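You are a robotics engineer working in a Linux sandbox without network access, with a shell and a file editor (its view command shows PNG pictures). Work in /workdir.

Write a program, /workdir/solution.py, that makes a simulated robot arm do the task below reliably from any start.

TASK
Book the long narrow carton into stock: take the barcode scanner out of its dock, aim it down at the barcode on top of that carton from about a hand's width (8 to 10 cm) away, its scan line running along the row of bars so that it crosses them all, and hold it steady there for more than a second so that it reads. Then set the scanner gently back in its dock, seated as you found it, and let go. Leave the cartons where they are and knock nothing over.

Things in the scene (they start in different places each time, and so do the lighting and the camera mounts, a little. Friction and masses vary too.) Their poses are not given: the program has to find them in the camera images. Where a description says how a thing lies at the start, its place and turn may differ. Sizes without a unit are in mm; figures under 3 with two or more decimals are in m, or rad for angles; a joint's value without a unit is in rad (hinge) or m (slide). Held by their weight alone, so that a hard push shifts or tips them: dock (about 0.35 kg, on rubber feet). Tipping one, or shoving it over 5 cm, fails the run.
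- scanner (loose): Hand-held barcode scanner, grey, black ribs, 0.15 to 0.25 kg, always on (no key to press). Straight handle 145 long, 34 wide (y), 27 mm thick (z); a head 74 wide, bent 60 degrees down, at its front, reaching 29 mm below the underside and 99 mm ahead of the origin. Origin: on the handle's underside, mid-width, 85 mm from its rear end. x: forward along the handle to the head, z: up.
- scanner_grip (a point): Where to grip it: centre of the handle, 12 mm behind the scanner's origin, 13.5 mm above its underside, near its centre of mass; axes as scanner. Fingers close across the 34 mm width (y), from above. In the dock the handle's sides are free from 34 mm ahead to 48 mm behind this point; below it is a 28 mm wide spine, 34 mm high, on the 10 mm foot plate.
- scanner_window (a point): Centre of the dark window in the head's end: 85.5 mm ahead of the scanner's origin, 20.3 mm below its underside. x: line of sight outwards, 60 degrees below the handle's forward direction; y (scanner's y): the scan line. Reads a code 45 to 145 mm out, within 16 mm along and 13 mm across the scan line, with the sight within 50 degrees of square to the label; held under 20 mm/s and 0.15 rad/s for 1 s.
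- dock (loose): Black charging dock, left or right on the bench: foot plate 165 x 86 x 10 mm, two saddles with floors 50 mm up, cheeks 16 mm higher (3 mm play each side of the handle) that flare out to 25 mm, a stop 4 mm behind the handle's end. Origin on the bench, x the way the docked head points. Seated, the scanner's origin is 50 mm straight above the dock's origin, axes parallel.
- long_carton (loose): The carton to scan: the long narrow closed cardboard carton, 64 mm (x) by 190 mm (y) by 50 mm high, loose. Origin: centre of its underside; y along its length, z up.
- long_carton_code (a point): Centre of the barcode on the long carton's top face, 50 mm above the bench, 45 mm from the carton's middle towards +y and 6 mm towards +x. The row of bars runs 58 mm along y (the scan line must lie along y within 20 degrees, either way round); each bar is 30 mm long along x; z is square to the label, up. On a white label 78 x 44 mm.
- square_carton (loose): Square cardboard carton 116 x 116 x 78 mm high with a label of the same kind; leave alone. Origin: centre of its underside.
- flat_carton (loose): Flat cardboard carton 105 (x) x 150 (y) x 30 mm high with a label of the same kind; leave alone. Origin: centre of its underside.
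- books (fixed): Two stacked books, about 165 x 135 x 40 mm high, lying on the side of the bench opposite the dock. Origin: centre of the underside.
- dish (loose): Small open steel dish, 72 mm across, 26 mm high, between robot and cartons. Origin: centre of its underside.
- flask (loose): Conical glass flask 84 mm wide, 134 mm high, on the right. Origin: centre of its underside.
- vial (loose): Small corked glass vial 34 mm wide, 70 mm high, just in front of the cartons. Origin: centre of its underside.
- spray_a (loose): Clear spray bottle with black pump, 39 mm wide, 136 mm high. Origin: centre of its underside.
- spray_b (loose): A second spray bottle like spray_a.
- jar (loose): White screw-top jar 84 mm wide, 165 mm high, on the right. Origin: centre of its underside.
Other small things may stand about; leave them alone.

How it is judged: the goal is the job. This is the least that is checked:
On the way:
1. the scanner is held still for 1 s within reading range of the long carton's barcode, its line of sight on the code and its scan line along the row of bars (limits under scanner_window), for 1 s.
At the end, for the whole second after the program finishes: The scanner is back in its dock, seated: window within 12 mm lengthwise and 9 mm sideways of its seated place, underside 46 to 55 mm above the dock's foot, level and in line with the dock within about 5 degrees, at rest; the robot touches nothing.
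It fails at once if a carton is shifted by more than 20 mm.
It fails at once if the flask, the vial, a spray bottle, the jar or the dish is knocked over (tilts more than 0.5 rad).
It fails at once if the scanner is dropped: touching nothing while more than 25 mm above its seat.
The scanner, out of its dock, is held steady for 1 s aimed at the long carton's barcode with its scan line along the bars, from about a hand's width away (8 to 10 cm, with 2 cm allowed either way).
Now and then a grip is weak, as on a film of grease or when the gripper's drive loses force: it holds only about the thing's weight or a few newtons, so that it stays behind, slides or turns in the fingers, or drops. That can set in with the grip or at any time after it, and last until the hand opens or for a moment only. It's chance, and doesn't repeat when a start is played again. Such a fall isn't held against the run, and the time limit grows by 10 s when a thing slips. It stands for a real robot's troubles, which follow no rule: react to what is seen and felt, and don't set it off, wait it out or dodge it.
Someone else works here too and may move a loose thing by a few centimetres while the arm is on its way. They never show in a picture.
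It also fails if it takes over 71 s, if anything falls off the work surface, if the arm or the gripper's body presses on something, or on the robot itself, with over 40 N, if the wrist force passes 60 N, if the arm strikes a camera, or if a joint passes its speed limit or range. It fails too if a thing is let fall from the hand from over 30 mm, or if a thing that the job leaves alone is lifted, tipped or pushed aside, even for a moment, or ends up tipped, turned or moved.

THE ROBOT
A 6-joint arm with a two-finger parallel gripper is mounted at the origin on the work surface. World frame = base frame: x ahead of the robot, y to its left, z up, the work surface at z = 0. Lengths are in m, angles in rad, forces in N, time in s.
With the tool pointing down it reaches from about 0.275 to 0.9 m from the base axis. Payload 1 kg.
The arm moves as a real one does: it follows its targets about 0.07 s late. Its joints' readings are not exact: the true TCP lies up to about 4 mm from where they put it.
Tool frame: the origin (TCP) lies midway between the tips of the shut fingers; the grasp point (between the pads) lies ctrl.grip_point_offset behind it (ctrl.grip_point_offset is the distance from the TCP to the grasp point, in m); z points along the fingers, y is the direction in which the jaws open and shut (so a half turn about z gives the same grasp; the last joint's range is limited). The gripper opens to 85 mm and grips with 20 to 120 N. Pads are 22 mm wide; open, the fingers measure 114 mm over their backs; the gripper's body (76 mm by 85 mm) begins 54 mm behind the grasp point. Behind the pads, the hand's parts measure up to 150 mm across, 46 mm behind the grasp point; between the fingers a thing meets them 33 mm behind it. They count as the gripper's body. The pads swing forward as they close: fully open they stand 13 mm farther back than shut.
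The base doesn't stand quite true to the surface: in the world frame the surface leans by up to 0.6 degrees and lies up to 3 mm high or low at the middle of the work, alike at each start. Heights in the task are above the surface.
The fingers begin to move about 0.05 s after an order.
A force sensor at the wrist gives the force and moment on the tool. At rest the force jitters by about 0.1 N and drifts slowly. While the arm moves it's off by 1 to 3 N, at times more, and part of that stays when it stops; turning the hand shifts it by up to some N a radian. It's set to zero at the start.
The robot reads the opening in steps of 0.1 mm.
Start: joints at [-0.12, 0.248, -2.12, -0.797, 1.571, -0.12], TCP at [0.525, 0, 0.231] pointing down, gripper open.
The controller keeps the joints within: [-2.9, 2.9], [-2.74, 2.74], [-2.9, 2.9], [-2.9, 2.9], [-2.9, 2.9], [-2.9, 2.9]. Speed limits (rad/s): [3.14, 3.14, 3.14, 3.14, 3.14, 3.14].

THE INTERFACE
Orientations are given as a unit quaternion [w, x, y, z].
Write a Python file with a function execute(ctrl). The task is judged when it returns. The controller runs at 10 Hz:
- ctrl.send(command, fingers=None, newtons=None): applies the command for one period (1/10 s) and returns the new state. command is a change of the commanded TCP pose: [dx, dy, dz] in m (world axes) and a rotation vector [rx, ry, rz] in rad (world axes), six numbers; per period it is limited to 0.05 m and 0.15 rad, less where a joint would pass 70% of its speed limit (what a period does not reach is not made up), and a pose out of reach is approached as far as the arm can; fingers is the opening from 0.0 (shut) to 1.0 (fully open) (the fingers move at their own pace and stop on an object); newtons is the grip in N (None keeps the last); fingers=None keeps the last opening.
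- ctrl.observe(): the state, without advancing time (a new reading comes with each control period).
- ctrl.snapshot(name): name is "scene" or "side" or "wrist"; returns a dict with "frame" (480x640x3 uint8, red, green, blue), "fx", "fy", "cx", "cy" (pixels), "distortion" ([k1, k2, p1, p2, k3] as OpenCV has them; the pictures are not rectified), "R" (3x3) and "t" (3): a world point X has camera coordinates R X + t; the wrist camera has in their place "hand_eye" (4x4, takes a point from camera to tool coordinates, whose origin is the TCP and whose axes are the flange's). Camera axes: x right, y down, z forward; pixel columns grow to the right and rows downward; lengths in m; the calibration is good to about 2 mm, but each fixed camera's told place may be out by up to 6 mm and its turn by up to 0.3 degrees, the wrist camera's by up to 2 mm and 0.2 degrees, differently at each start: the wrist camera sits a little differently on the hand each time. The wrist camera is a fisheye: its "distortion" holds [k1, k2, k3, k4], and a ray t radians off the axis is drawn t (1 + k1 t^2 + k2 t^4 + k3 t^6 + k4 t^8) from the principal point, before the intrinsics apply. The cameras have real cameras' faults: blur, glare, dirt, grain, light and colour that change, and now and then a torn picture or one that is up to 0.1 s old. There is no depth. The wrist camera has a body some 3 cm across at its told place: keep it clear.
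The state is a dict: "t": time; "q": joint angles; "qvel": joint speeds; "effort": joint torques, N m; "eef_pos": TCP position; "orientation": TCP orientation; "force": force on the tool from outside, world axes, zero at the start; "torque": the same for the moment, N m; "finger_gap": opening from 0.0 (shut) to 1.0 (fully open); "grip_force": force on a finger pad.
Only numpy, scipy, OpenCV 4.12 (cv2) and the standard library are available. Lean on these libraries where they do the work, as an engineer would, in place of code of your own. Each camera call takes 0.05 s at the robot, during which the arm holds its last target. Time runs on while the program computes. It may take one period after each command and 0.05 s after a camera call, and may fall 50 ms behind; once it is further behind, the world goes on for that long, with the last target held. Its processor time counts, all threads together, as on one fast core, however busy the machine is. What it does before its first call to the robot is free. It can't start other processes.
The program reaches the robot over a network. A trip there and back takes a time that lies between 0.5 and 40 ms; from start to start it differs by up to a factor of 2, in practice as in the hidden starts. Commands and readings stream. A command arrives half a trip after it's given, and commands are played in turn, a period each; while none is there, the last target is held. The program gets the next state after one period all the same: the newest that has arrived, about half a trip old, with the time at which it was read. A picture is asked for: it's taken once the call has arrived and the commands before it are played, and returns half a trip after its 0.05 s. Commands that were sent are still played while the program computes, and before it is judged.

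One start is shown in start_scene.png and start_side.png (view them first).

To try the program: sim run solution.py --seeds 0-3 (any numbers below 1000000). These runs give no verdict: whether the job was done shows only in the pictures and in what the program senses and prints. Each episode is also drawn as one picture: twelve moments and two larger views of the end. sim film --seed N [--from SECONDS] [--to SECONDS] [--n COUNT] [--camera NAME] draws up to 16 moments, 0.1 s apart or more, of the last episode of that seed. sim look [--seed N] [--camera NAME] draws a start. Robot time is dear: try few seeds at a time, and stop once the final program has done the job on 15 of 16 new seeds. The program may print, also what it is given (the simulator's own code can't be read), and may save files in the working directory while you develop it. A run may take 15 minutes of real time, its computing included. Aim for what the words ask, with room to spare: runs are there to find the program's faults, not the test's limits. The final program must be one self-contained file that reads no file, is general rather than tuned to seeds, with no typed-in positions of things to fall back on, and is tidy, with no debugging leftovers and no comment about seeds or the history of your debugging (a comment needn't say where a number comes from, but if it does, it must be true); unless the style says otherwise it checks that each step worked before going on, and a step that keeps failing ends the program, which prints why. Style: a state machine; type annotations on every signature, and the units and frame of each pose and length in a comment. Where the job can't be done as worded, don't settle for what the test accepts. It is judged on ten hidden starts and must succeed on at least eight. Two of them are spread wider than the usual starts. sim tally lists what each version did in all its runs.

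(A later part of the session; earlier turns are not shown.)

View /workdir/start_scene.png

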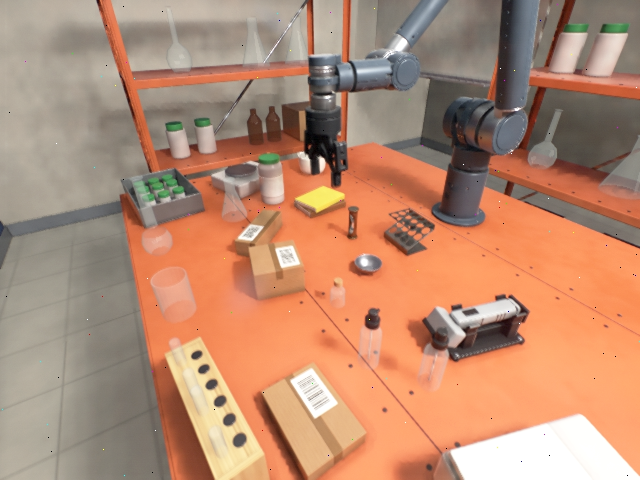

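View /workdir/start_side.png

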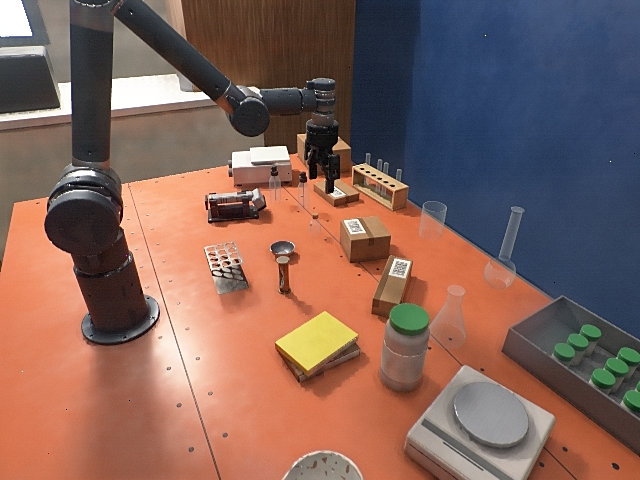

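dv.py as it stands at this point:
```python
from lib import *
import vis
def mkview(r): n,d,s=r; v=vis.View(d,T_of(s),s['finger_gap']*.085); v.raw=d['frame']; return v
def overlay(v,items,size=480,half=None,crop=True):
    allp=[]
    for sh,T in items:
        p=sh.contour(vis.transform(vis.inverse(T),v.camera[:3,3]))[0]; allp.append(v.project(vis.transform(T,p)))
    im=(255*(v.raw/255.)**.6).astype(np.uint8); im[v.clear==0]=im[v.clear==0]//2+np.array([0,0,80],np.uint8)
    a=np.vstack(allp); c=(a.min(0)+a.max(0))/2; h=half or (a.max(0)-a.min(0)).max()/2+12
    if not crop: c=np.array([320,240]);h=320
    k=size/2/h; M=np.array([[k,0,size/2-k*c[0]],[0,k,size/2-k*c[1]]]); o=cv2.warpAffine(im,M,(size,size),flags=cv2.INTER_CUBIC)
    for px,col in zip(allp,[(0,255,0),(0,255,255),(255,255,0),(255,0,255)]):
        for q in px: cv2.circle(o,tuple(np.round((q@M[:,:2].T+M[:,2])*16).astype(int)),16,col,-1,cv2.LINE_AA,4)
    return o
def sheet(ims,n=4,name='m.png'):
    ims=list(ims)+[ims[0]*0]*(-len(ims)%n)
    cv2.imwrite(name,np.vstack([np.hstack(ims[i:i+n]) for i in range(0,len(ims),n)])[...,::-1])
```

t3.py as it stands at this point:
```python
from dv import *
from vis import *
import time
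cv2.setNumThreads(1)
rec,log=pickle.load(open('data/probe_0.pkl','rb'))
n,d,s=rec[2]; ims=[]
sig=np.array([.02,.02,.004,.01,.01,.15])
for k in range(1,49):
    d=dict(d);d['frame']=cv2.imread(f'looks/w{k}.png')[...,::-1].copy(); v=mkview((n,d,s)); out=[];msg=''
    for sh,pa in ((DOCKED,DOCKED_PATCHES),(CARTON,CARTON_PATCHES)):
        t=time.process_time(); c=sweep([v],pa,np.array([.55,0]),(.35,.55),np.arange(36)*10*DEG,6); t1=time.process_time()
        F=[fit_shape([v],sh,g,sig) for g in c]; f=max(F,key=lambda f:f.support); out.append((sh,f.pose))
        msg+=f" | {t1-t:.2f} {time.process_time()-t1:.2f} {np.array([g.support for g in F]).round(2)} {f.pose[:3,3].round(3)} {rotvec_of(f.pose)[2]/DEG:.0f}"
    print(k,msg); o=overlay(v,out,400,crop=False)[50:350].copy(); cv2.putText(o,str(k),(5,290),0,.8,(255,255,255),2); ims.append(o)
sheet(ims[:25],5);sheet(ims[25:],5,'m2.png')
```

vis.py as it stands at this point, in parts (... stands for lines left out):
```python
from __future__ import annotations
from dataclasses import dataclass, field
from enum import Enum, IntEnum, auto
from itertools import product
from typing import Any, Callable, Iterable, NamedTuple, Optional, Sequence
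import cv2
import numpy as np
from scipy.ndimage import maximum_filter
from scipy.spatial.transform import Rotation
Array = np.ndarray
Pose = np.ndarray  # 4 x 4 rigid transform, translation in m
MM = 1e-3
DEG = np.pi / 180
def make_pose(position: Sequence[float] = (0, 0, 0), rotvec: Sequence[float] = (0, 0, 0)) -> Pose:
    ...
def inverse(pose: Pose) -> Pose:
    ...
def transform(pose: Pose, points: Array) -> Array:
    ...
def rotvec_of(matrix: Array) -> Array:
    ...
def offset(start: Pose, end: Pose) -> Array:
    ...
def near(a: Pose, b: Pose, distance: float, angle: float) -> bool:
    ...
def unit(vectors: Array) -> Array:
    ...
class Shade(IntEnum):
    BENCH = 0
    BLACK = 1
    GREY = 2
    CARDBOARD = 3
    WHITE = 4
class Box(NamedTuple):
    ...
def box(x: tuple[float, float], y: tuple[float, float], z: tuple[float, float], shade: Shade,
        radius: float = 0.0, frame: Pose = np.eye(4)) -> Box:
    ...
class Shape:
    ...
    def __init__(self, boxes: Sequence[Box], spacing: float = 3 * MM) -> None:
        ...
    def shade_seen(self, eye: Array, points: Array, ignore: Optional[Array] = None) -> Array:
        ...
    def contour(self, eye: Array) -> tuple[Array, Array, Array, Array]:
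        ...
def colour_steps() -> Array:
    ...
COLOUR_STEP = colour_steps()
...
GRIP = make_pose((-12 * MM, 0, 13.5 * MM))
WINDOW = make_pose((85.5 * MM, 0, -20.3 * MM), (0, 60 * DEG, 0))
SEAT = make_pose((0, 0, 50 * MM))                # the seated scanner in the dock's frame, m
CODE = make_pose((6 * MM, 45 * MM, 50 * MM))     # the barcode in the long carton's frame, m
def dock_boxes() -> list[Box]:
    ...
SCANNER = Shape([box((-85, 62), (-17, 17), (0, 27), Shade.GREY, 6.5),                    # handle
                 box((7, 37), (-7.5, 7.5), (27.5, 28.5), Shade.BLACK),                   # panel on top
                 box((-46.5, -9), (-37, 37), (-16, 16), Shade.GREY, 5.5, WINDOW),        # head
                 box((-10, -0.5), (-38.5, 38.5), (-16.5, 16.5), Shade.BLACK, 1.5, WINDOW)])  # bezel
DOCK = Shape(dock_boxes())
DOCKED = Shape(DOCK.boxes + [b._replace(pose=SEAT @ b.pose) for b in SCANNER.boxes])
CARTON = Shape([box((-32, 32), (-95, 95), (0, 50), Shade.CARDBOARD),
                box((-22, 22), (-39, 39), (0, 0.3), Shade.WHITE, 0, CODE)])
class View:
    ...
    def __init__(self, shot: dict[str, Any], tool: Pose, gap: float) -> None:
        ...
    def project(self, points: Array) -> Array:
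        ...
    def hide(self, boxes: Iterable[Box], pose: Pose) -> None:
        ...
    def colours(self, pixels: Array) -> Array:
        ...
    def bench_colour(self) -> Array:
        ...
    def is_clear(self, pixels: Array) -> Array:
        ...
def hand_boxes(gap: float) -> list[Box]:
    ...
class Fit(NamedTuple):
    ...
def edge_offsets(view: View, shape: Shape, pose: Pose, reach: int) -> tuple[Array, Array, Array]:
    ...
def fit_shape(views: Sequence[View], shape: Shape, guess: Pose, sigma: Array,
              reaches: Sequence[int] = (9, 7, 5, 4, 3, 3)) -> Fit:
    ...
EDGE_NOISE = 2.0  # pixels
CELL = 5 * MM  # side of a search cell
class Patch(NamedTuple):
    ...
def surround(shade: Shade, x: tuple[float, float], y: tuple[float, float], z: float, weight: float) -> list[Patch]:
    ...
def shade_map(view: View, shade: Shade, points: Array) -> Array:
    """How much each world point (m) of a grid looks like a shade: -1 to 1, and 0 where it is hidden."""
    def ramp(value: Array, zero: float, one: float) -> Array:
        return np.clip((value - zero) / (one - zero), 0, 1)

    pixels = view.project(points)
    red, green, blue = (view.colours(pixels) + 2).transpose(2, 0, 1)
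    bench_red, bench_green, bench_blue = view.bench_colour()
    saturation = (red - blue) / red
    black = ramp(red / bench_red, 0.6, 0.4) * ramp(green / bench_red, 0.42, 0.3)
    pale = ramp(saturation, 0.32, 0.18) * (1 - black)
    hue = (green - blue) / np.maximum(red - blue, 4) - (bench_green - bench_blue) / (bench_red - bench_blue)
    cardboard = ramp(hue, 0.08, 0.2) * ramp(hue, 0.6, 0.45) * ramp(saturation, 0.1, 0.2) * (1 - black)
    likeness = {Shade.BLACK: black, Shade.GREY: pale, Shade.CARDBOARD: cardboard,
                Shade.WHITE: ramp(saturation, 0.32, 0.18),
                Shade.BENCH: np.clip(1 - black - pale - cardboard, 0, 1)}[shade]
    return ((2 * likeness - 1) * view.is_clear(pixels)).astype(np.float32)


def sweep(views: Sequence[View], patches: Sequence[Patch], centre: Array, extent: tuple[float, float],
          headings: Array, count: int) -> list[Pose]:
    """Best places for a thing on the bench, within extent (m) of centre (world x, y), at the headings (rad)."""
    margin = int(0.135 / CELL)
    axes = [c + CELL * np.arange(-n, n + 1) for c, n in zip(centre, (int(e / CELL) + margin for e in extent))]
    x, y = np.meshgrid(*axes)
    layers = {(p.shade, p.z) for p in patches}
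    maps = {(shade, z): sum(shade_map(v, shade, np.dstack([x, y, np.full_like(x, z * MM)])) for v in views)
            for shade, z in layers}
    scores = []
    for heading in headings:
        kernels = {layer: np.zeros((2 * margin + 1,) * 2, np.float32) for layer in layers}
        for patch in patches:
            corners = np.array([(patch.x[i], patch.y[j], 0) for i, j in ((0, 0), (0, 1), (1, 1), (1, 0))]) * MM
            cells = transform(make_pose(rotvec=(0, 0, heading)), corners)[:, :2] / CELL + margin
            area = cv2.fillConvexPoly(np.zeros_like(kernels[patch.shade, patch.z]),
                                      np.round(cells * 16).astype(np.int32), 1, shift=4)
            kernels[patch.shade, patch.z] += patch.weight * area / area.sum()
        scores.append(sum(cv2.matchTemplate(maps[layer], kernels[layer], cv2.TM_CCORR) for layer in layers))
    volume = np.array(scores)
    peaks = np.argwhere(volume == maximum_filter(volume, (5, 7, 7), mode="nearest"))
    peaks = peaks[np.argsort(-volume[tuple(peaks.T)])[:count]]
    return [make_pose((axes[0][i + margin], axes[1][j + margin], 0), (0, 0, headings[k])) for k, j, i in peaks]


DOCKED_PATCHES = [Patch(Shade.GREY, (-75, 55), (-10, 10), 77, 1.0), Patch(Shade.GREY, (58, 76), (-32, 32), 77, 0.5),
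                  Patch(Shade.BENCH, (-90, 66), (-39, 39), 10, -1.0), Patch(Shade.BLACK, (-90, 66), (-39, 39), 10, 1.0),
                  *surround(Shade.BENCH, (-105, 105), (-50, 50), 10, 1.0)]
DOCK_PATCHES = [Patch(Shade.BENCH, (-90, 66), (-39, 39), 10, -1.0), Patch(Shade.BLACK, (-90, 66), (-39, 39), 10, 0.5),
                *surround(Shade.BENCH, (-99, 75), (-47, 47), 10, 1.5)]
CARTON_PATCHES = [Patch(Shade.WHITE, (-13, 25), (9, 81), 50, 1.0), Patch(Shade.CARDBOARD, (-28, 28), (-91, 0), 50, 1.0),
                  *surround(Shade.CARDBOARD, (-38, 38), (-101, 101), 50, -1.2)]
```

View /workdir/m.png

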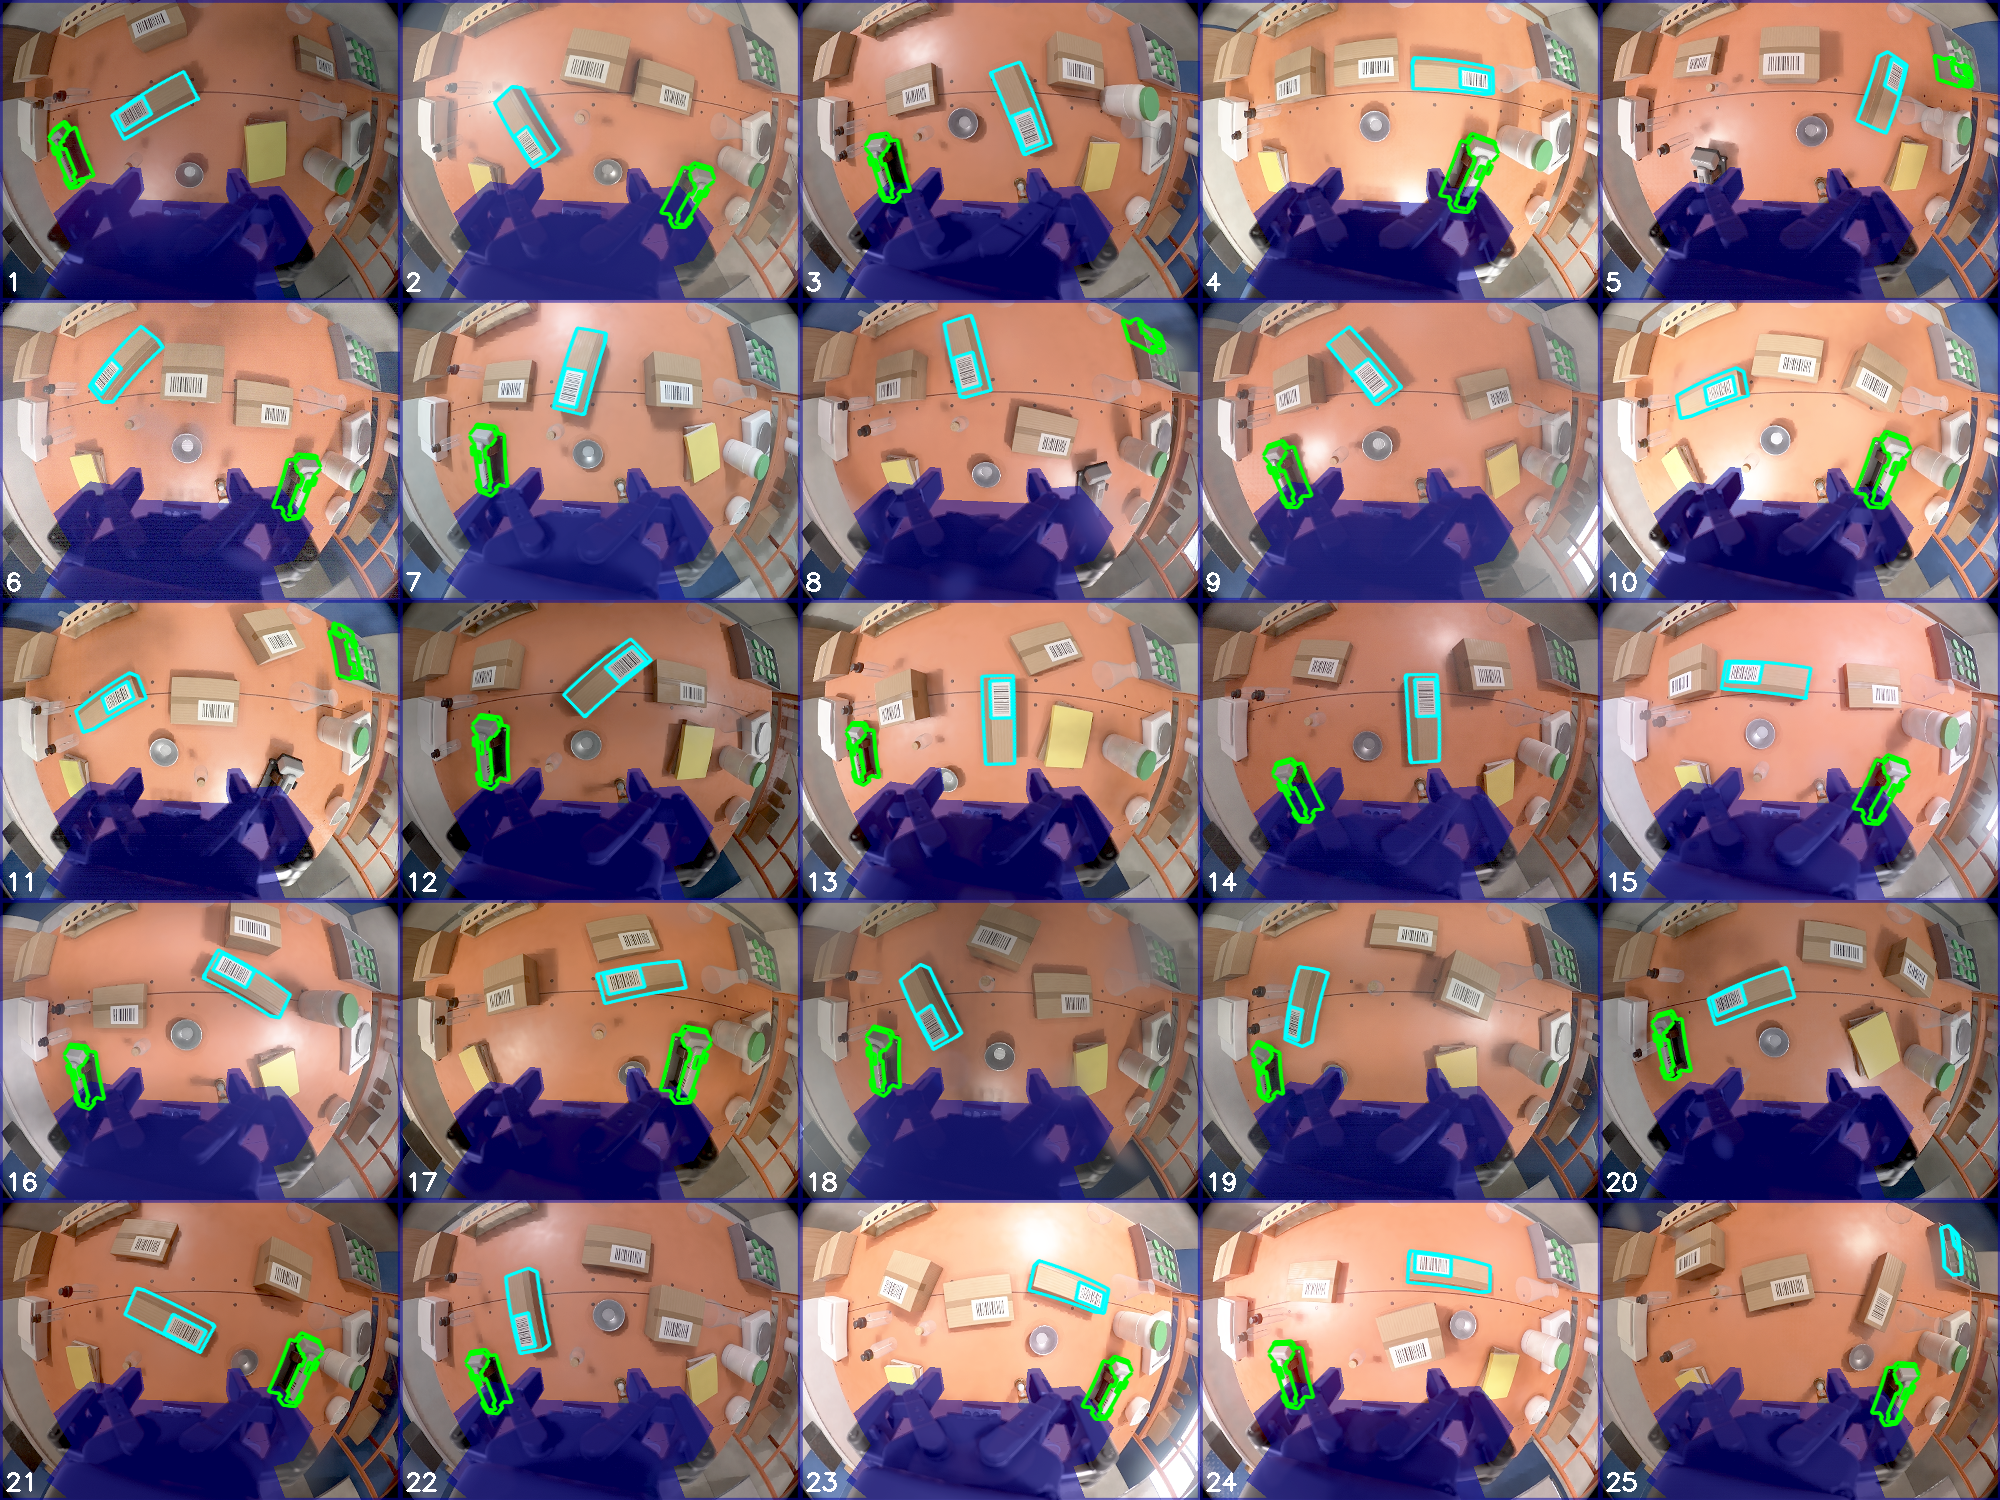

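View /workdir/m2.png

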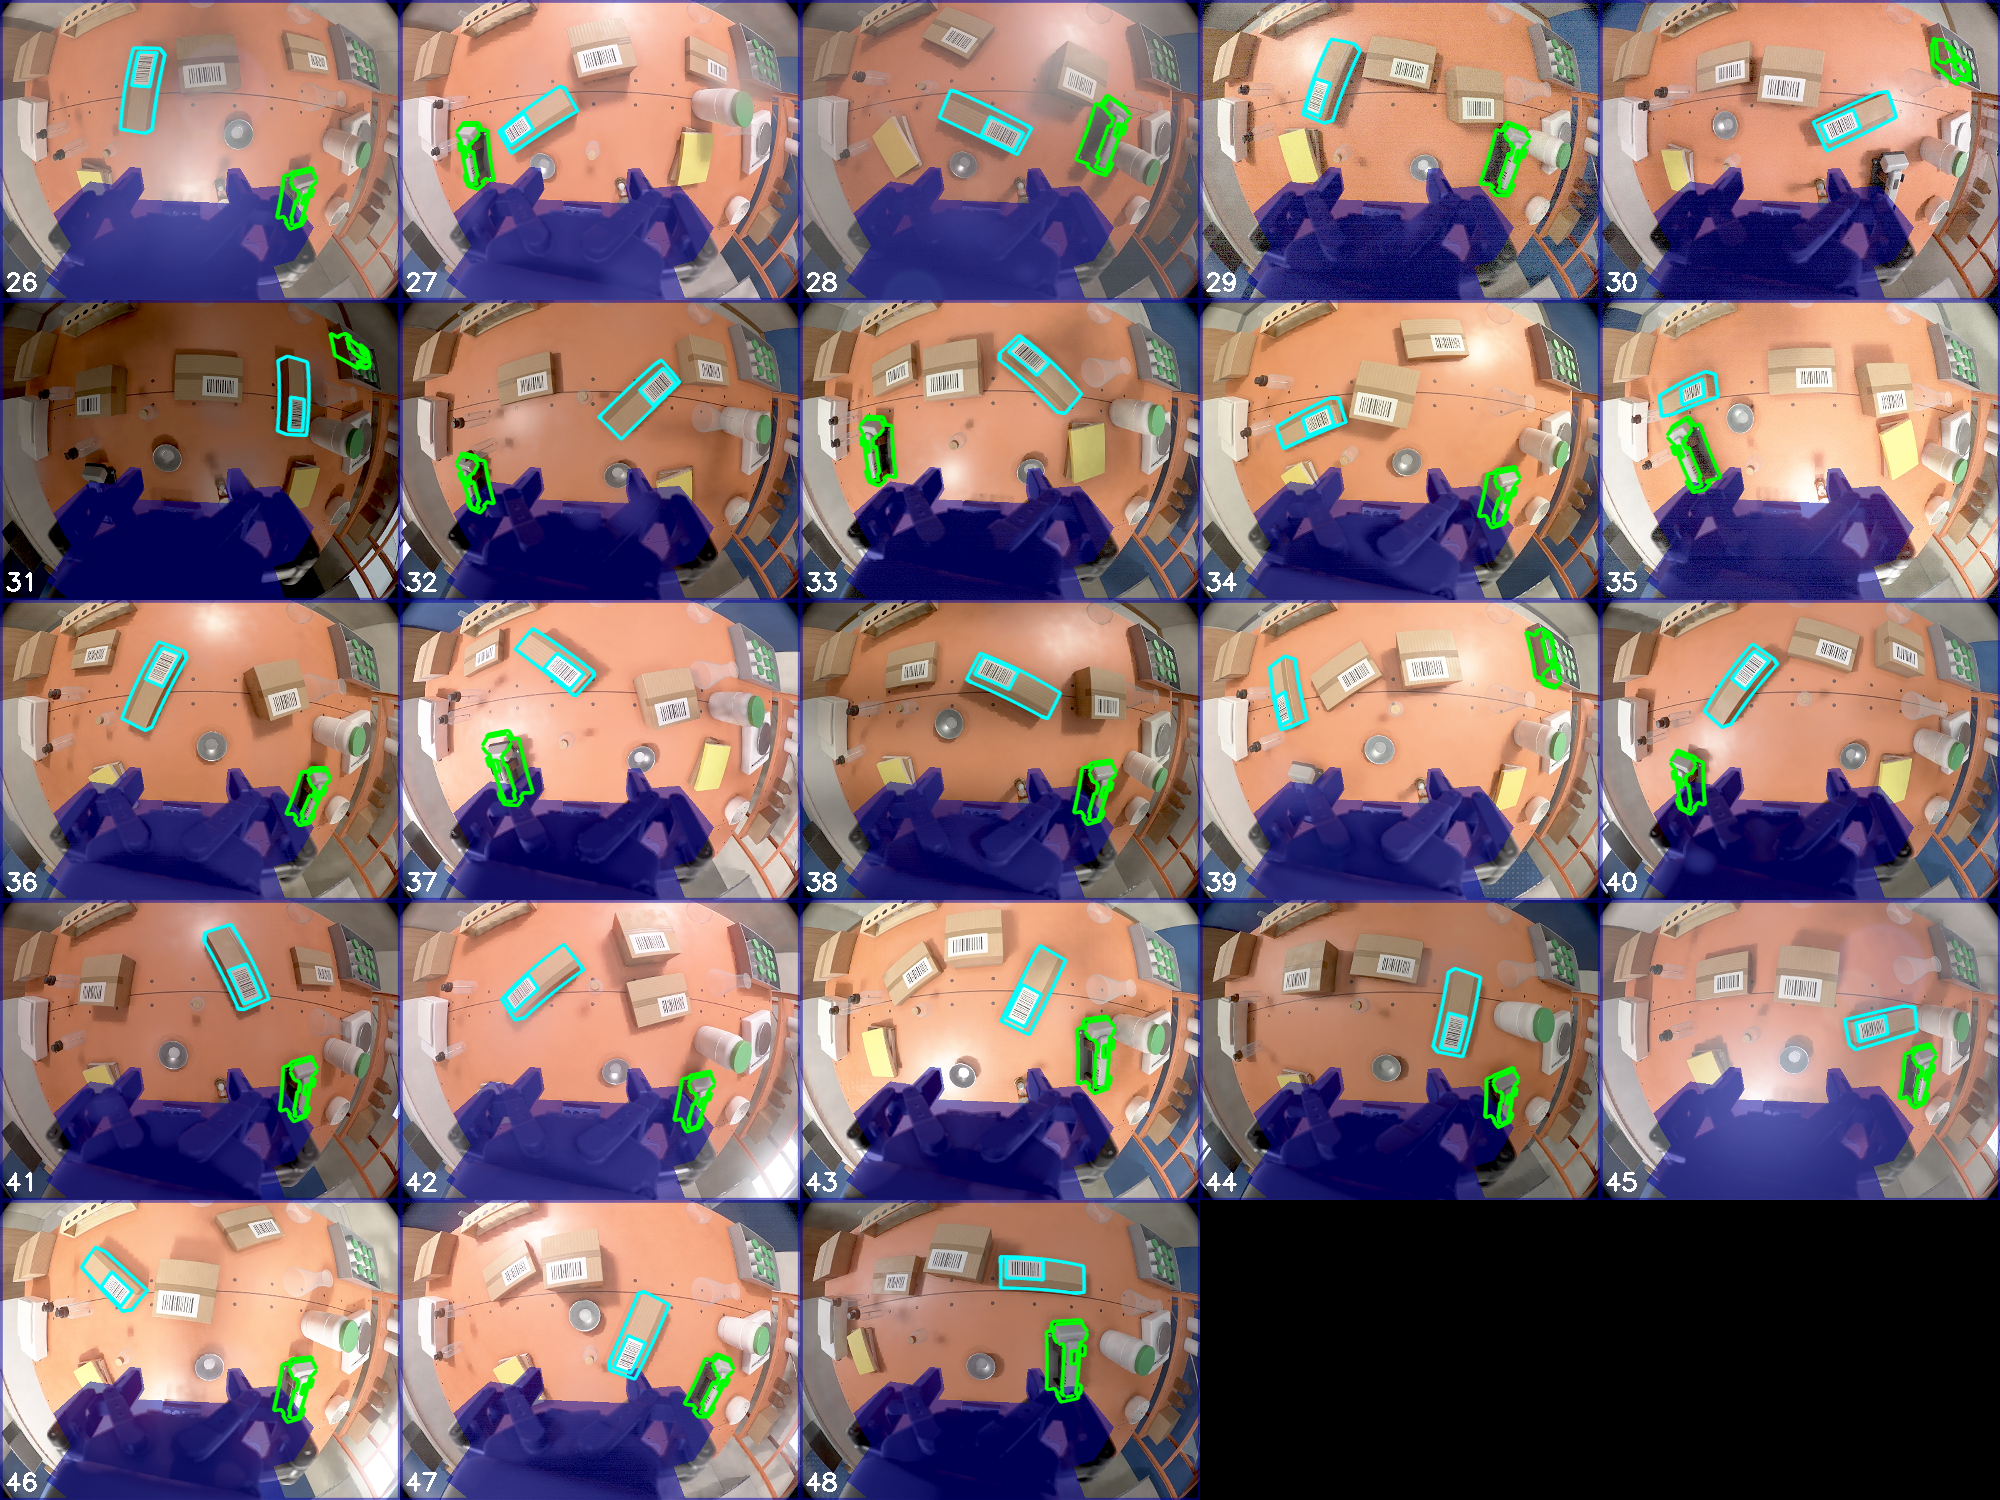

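```bash
cd /workdir; cat > t4.py <<'E'
from dv import *
from vis import *
rec,log=pickle.load(open('data/probe_0.pkl','rb'))
n,d,s=rec[2]; ims=[]
x,y=np.meshgrid(np.arange(.85,.35,-.0025),np.arange(.5,-.5,-.0025),indexing='ij'); P=np.dstack([x,y,0*x+.05])
for k in (17,22,23,24,25,37,29,31):
    d=dict(d);d['frame']=cv2.imread(f'looks/w{k}.png')[...,::-1].copy(); v=mkview((n,d,s))
    c=v.colours(v.project(P))+2; b=v.bench_colour(); print(k,b)
    L=np.log(c/b); u=L[...,1]-L[...,0]; w=L[...,2]-L[...,1]
    g=lambda m:np.repeat(np.clip(m*255,0,255).astype(np.uint8)[...,None],3,2)
    gr=v.image[...,1]; e=cv2.GaussianBlur(np.abs(gr-cv2.GaussianBlur(gr,(0,0),2.5)),(0,0),4)/(cv2.GaussianBlur(gr,(0,0),4)+8)
    ims+=[np.clip(c,0,255).astype(np.uint8),g(shade_map(v,Shade.CARDBOARD,P)/2+.5),g((u-1.2*w)*2+.2),g(shade_map(v,Shade.WHITE,P)/2+.5),g(6*cv2.remap(e,v.project(P).astype(np.float32),None,1))]
sheet(ims,5)
E
python3 t4.py
```

View /workdir/m.png

```text
17 [153.158   70.5758  37.2822]
22 [143.6492  70.0924  47.723 ]
23 [255.1976 161.1488 111.6084]
24 [249.9715 139.5728  94.7843]
25 [176.7188  82.4781  47.7495]
37 [241.1994 134.6565  95.1581]
29 [211.7735 113.2982  71.4398]
31 [58.2635 22.9356  8.5746]
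```

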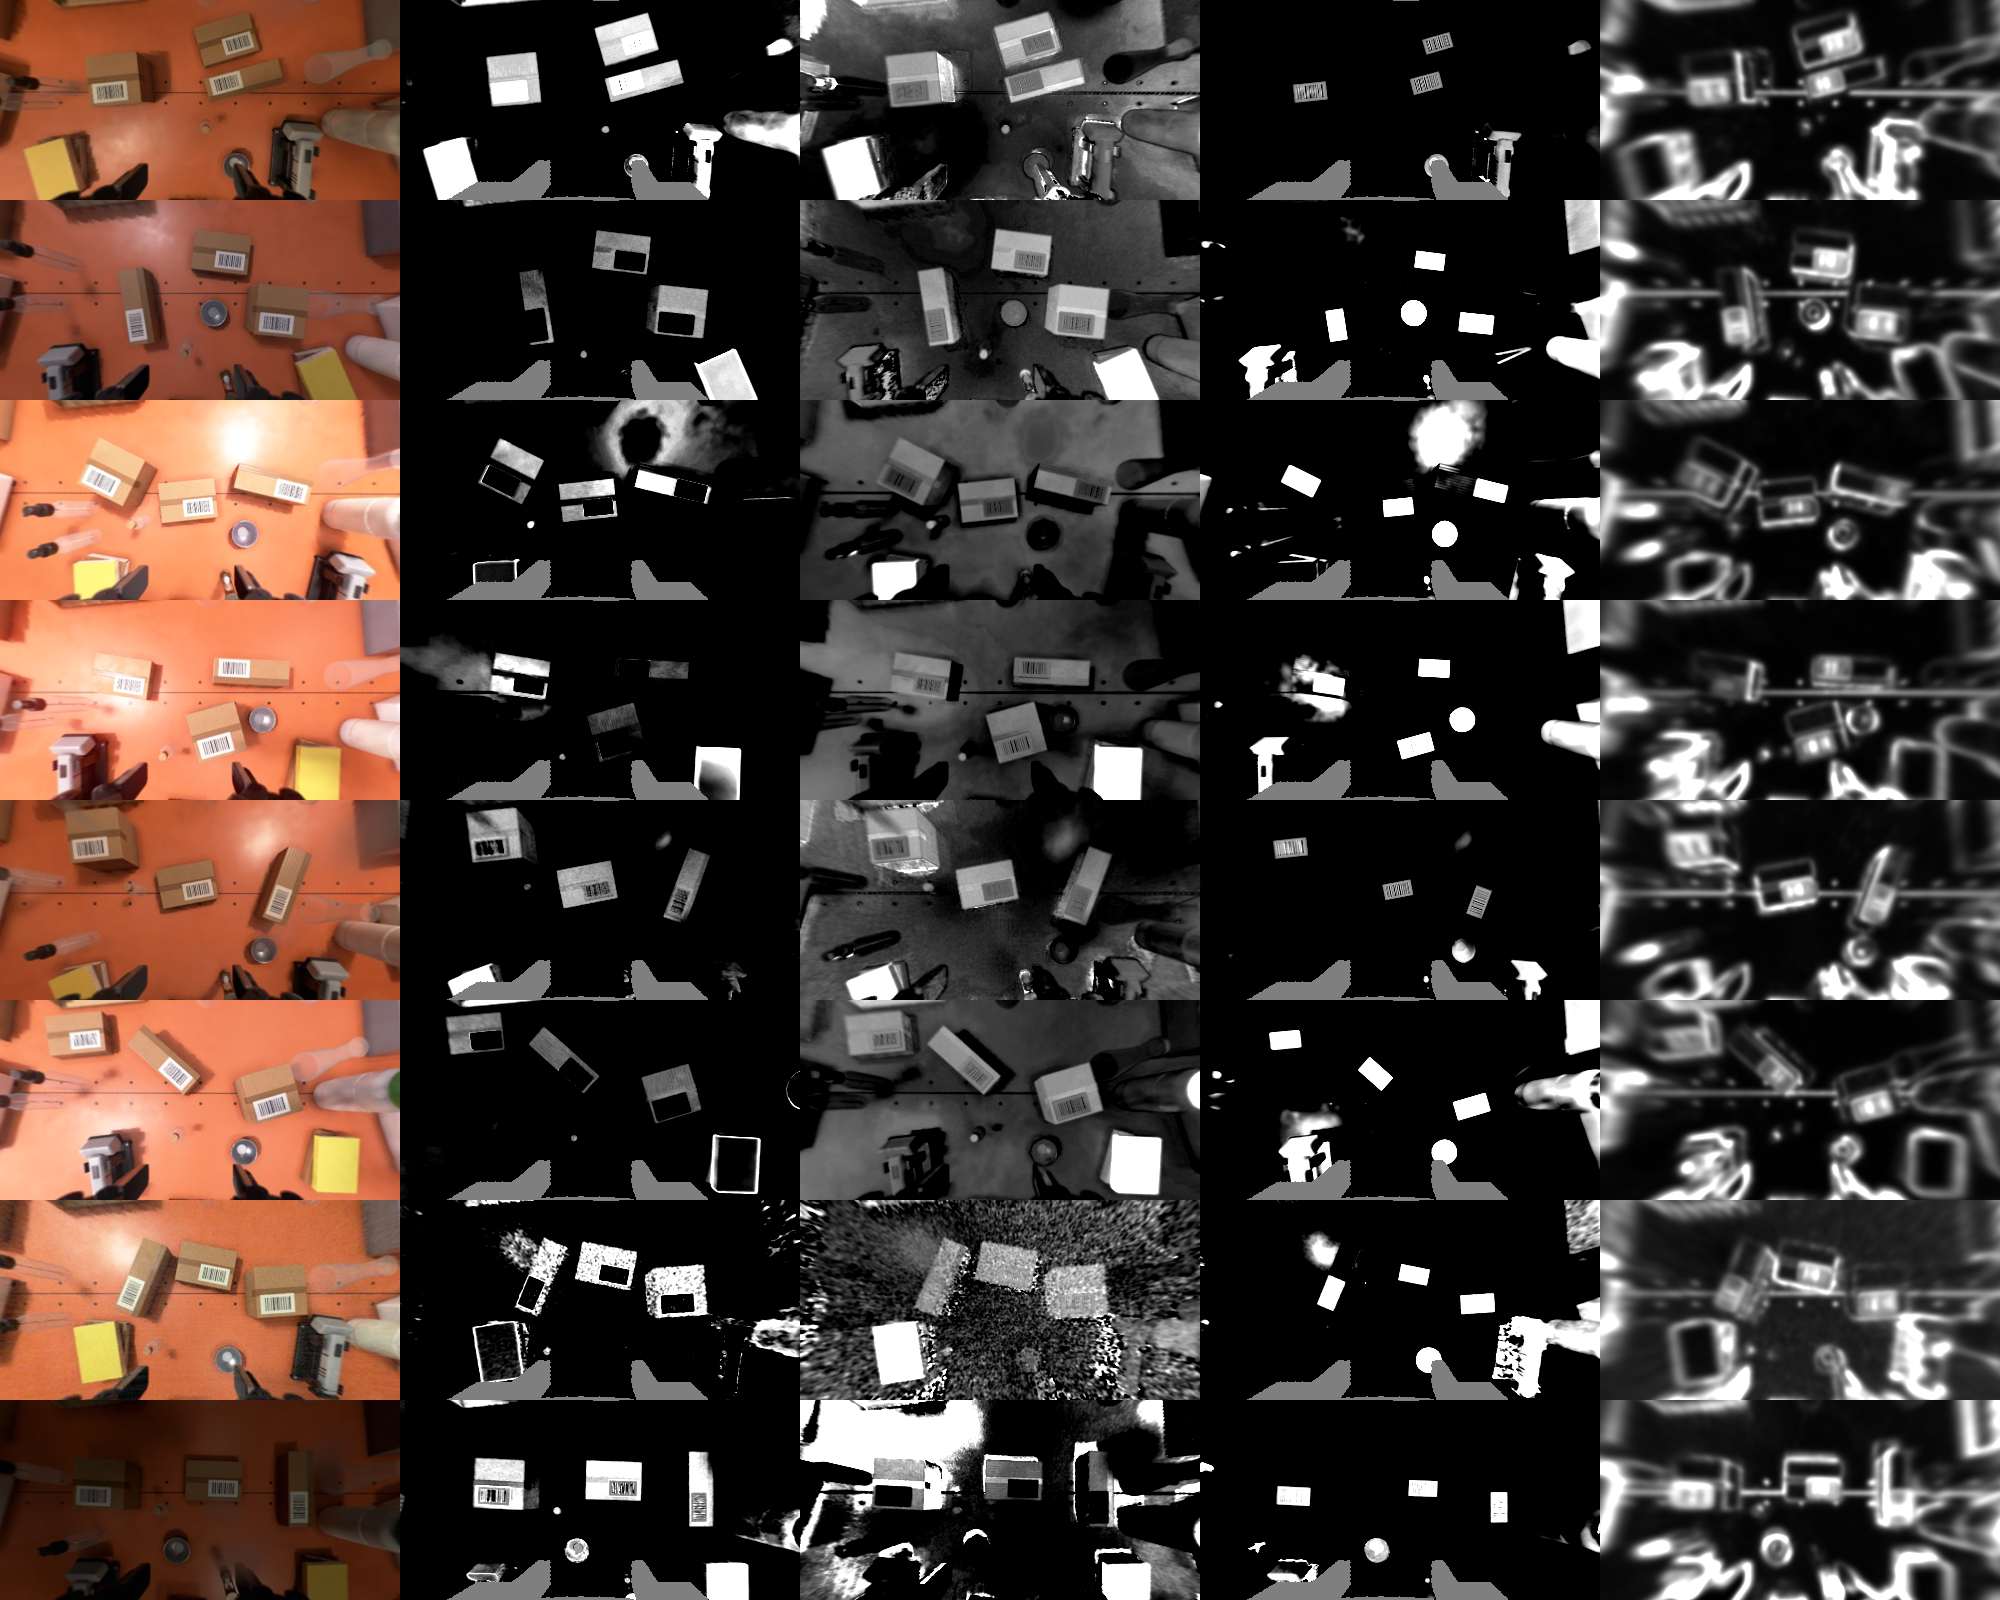

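```bash
cd /workdir; python3 - <<'E'
s=open('vis.py').read()
a=s.index("    saturation = (red - blue) / red"); b=s.index("    return ((2 * likeness")
s=s[:a]+'''    saturation = (1 - blue / red) / (1 - bench_blue / bench_red)
    hue = (green - blue) / np.maximum(red - blue, 4) - (bench_green - bench_blue) / (bench_red - bench_blue)
    black = ramp(red / bench_red, 0.6, 0.4) * ramp(green / bench_red, 0.42, 0.3)
    white = ramp(saturation, 0.55, 0.38)
    grey = white * (1 - black)
    cardboard = ramp(hue, 0.04, 0.13) * ramp(hue, 0.55, 0.4) * (1 - white) * (1 - black)
    likeness = {Shade.BLACK: black, Shade.GREY: grey, Shade.CARDBOARD: cardboard, Shade.WHITE: white,
                Shade.BENCH: np.clip(1 - black - grey - cardboard, 0, 1)}[shade]
'''+s[b:]
s=s.replace('''*surround(Shade.CARDBOARD, (-38, 38), (-101, 101), 50, -1.2)]''','''*surround(Shade.WHITE, (-20, 32), (2, 88), 50, -1.0),
                  *surround(Shade.CARDBOARD, (-38, 38), (-101, 101), 50, -1.0)]''')
open('vis.py','w').write(s)
E
python3 t3.py | cut -c1-170 | awk '{print}' | sed 's/0\.0[0-9] 0\.[0-9][0-9] \[/[/g'
```

```text
1  | [0.9  0.43 0.41 0.38 0.25 0.41] [0.474 0.394 0.002] 16 | [0.93 0.49 0.39 0.36 0.37 0.43] [0.591 0.09  0.   ] 26
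2  | [0.94 0.94 0.14 0.5  0.28 0.39] [ 0.35  -0.279 -0.002] -15 | [0.45 0.65 0.11 0.53 0.25 0.23] [0.548 0.166 0.   ] 121
3  | [0.91 0.91 0.43 0.14 0.12 0.13] [0.437 0.32  0.002] 3 | [0.96 0.45 0.25 0.26 0.12 0.26] [ 0.584 -0.062 -0.   ] 112
4  | [0.88 0.88 0.58 0.23 0.31 0.27] [ 0.426 -0.196 -0.002] -15 | [0.94 0.56 0.12 0.2  0.33 0.41] [ 0.664 -0.14  -0.004] -179
5  | [0.33 0.38 0.43 0.26 0.17 0.24] [ 0.816 -0.505  0.002] -175 | [0.96 0.54 0.45 0.2  0.34 0.35] [ 0.636 -0.22  -0.002] -109
6  | [0.88 0.88 0.39 0.38 0.43 0.42] [ 0.378 -0.304 -0.002] -5 | [0.97 0.35 0.43 0.28 0.18 0.42] [0.7   0.168 0.002] 43
7  | [0.92 0.92 0.46 0.17 0.19 0.34] [0.461 0.305 0.001] -9 | [0.39 0.65 0.17 0.17 0.18 0.17] [ 0.671  0.029 -0.001] 75
8  | [0.33 0.32 0.32 0.31 0.34 0.38] [ 0.912 -0.536  0.001] -86 | [0.93 0.46 0.37 0.46 0.21 0.32] [0.71  0.06  0.001] 104
9  | [0.88 0.38 0.35 0.39 0.41 0.27] [0.413 0.33  0.001] 10 | [0.88 0.39 0.18 0.23 0.29 0.17] [0.688 0.068 0.001] 127
10  | [0.91 0.91 0.51 0.43 0.41 0.36] [ 0.434 -0.24  -0.003] -13 | [0.93 0.54 0.44 0.18 0.16 0.32] [0.63  0.211 0.001] -169
11  | [0.41 0.48 0.47 0.52 0.45 0.43] [ 0.774 -0.563  0.003] -87 | [0.96 0.41 0.19 0.17 0.17 0.2 ] [ 0.607  0.218 -0.001] -159
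12  | [0.4  0.94 0.34 0.43 0.94 0.32] [0.486 0.291 0.001] -11 | [0.91 0.47 0.47 0.22 0.42 0.36] [ 0.654 -0.031  0.001] -138
13  | [0.86 0.86 0.42 0.34 0.38 0.16] [0.479 0.437 0.   ] -8 | [0.91 0.51 0.19 0.3  0.17 0.16] [ 0.557 -0.012  0.   ] -88
14  | [0.95 0.3  0.35 0.26 0.23 0.23] [0.361 0.303 0.   ] 13 | [0.84 0.43 0.32 0.36 0.17 0.21] [ 0.561 -0.066 -0.001] -86
15  | [0.9  0.27 0.9  0.21 0.21 0.19] [ 0.373 -0.248 -0.001] -16 | [0.87 0.87 0.31 0.36 0.56 0.25] [ 0.654  0.063 -0.001] -10
16  | [0.35 0.4  0.37 0.32 0.36 0.94] [0.406 0.345 0.001] -5 | [0.68 0.33 0.2  0.21 0.28 0.38] [ 0.642 -0.123  0.   ] -26
17  | [0.89 0.89 0.49 0.42 0.45 0.37] [ 0.449 -0.244 -0.002] -5 | [0.95 0.51 0.5  0.19 0.51 0.34] [ 0.649 -0.11   0.001] 15
18  | [0.88 0.55 0.88 0.29 0.28 0.33] [0.456 0.331 0.001] -14 | [0.81 0.39 0.2  0.43 0.21 0.36] [0.596 0.151 0.003] 116
19  | [0.31 0.35 0.93 0.25 0.32 0.53] [ 0.413  0.434 -0.001] -15 | [0.98 0.52 0.24 0.19 0.2  0.3 ] [0.603 0.23  0.001] 71
20  | [0.92 0.42 0.92 0.39 0.43 0.45] [0.505 0.379 0.002] 1 | [0.94 0.49 0.21 0.28 0.23 0.22] [0.613 0.098 0.001] 16
21  | [0.89 0.89 0.48 0.3  0.41 0.45] [ 0.432 -0.287 -0.002] -15 | [0.88 0.39 0.2  0.24 0.25 0.18] [ 0.561  0.054 -0.001] 152
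22  | [0.91 0.41 0.4  0.91 0.42 0.37] [0.389 0.333 0.   ] 6 | [0.79 0.4  0.22 0.17 0.21 0.25] [ 0.584  0.161 -0.   ] 99
23  | [0.92 0.45 0.92 0.15 0.17 0.16] [ 0.368 -0.354 -0.   ] -14 | [0.52 0.37 0.18 0.2  0.34 0.12] [ 0.639 -0.183 -0.001] 168
24  | [0.87 0.87 0.49 0.13 0.17 0.33] [0.416 0.311 0.001] 1 | [0.89 0.89 0.22 0.17 0.24 0.19] [ 0.672 -0.129 -0.001] -3
25  | [0.89 0.44 0.53 0.27 0.26 0.23] [ 0.353 -0.307 -0.002] -5 | [0.68 0.38 0.46 0.39 0.14 0.23] [ 0.637 -0.218 -0.002] 70
26  | [0.43 0.39 0.43 0.88 0.38 0.41] [ 0.333 -0.317 -0.003] 7 | [0.97 0.5  0.34 0.24 0.1  0.34] [0.632 0.119 0.001] -100
27  | [0.91 0.91 0.43 0.28 0.27 0.16] [ 0.473  0.369 -0.002] -5 | [0.92 0.38 0.37 0.18 0.24 0.28] [ 0.559  0.137 -0.001] 29
28  | [0.77 0.41 0.77 0.23 0.28 0.34] [ 0.531 -0.294 -0.002] -17 | [0.92 0.39 0.29 0.36 0.19 0.3 ] [ 0.555  0.018 -0.001] 154
29  | [0.9  0.89 0.49 0.33 0.37 0.27] [ 0.463 -0.315 -0.003] -9 | [0.69 0.57 0.32 0.31 0.19 0.24] [0.658 0.15  0.001] 67
30  | [0.46 0.34 0.3  0.42 0.33 0.36] [ 0.814 -0.468  0.005] -175 | [0.64 0.48 0.26 0.35 0.19 0.23] [ 0.563 -0.146 -0.002] 26
31  | [0.48 0.44 0.41 0.48 0.51 0.39] [ 0.856 -0.558  0.004] -89 | [0.95 0.44 0.42 0.4  0.18 0.28] [ 0.628 -0.251  0.001] 90
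32  | [0.78 0.77 0.49 0.46 0.56 0.22] [0.377 0.404 0.001] -6 | [0.92 0.37 0.37 0.27 0.17 0.41] [ 0.609 -0.104 -0.   ] -135
33  | [0.9  0.9  0.44 0.43 0.4  0.36] [ 0.489  0.349 -0.   ] -8 | [0.94 0.52 0.3  0.19 0.39 0.43] [ 0.664 -0.106 -0.001] -41
34  | [0.39 0.33 0.27 0.36 0.35 0.89] [ 0.338 -0.326 -0.002] 4 | [0.88 0.27 0.29 0.37 0.3  0.18] [0.555 0.22  0.   ] -163
35  | [0.87 0.48 0.42 0.25 0.37 0.18] [ 0.476  0.287 -0.   ] 16 | [0.94 0.54 0.13 0.12 0.29 0.25] [0.641 0.298 0.001] -172
36  | [0.9  0.9  0.43 0.5  0.44 0.4 ] [ 0.334 -0.373 -0.004] -4 | [0.73 0.47 0.28 0.18 0.24 0.17] [0.638 0.09  0.001] -117
37  | [0.21 0.27 0.32 0.32 0.36 0.36] [ 0.439  0.239 -0.   ] 6 | [0.88 0.43 0.2  0.22 0.14 0.16] [0.701 0.092 0.001] 138
38  | [0.35 0.35 0.4  0.35 0.91 0.35] [ 0.359 -0.301 -0.003] 4 | [0.85 0.47 0.18 0.18 0.33 0.24] [ 0.635 -0.045 -0.001] -26
39  | [0.39 0.35 0.36 0.35 0.35 0.34] [ 0.804 -0.492  0.001] -175 | [0.94 0.4  0.35 0.31 0.08 0.24] [ 0.65   0.295 -0.   ] 104
40  | [0.93 0.93 0.18 0.12 0.34 0.46] [ 0.383  0.335 -0.001] -15 | [0.74 0.49 0.16 0.23 0.3  0.18] [ 0.641  0.126 -0.   ] -131
41  | [0.9  0.48 0.43 0.42 0.32 0.37] [ 0.368 -0.311 -0.002] 11 | [0.64 0.51 0.22 0.32 0.36 0.36] [ 0.683 -0.095  0.001] 116
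42  | [0.42 0.32 0.9  0.49 0.38 0.17] [ 0.323 -0.31  -0.002] 6 | [0.72 0.35 0.18 0.25 0.19 0.32] [0.648 0.121 0.002] 35
43  | [0.9  0.44 0.29 0.41 0.4  0.28] [ 0.477 -0.273 -0.004] 11 | [0.85 0.46 0.22 0.22 0.34 0.46] [ 0.628 -0.089 -0.   ] 64
44  | [0.95 0.2  0.2  0.19 0.61 0.4 ] [ 0.332 -0.338 -0.003] 16 | [0.99 0.55 0.25 0.19 0.36 0.27] [ 0.578 -0.147 -0.001] 80
45  | [0.86 0.53 0.35 0.38 0.85 0.39] [ 0.406 -0.388 -0.004] 10 | [0.84 0.42 0.46 0.16 0.3  0.37] [ 0.552 -0.224 -0.001] 16
46  | [0.89 0.89 0.4  0.41 0.39 0.55] [ 0.369 -0.299 -0.004] 4 | [0.89 0.52 0.15 0.15 0.04 0.38] [0.675 0.204 0.001] 135
47  | [0.92 0.92 0.46 0.17 0.09 0.35] [ 0.373 -0.364 -0.004] -14 | [0.99 0.25 0.15 0.17 0.3  0.24] [ 0.522 -0.103 -0.003] 69
48  | [0.92 0.47 0.92 0.15 0.14 0.49] [ 0.463 -0.181 -0.003] 6 | [0.82 0.64 0.31 0.19 0.41 0.5 ] [ 0.664 -0.111 -0.001] -0
```

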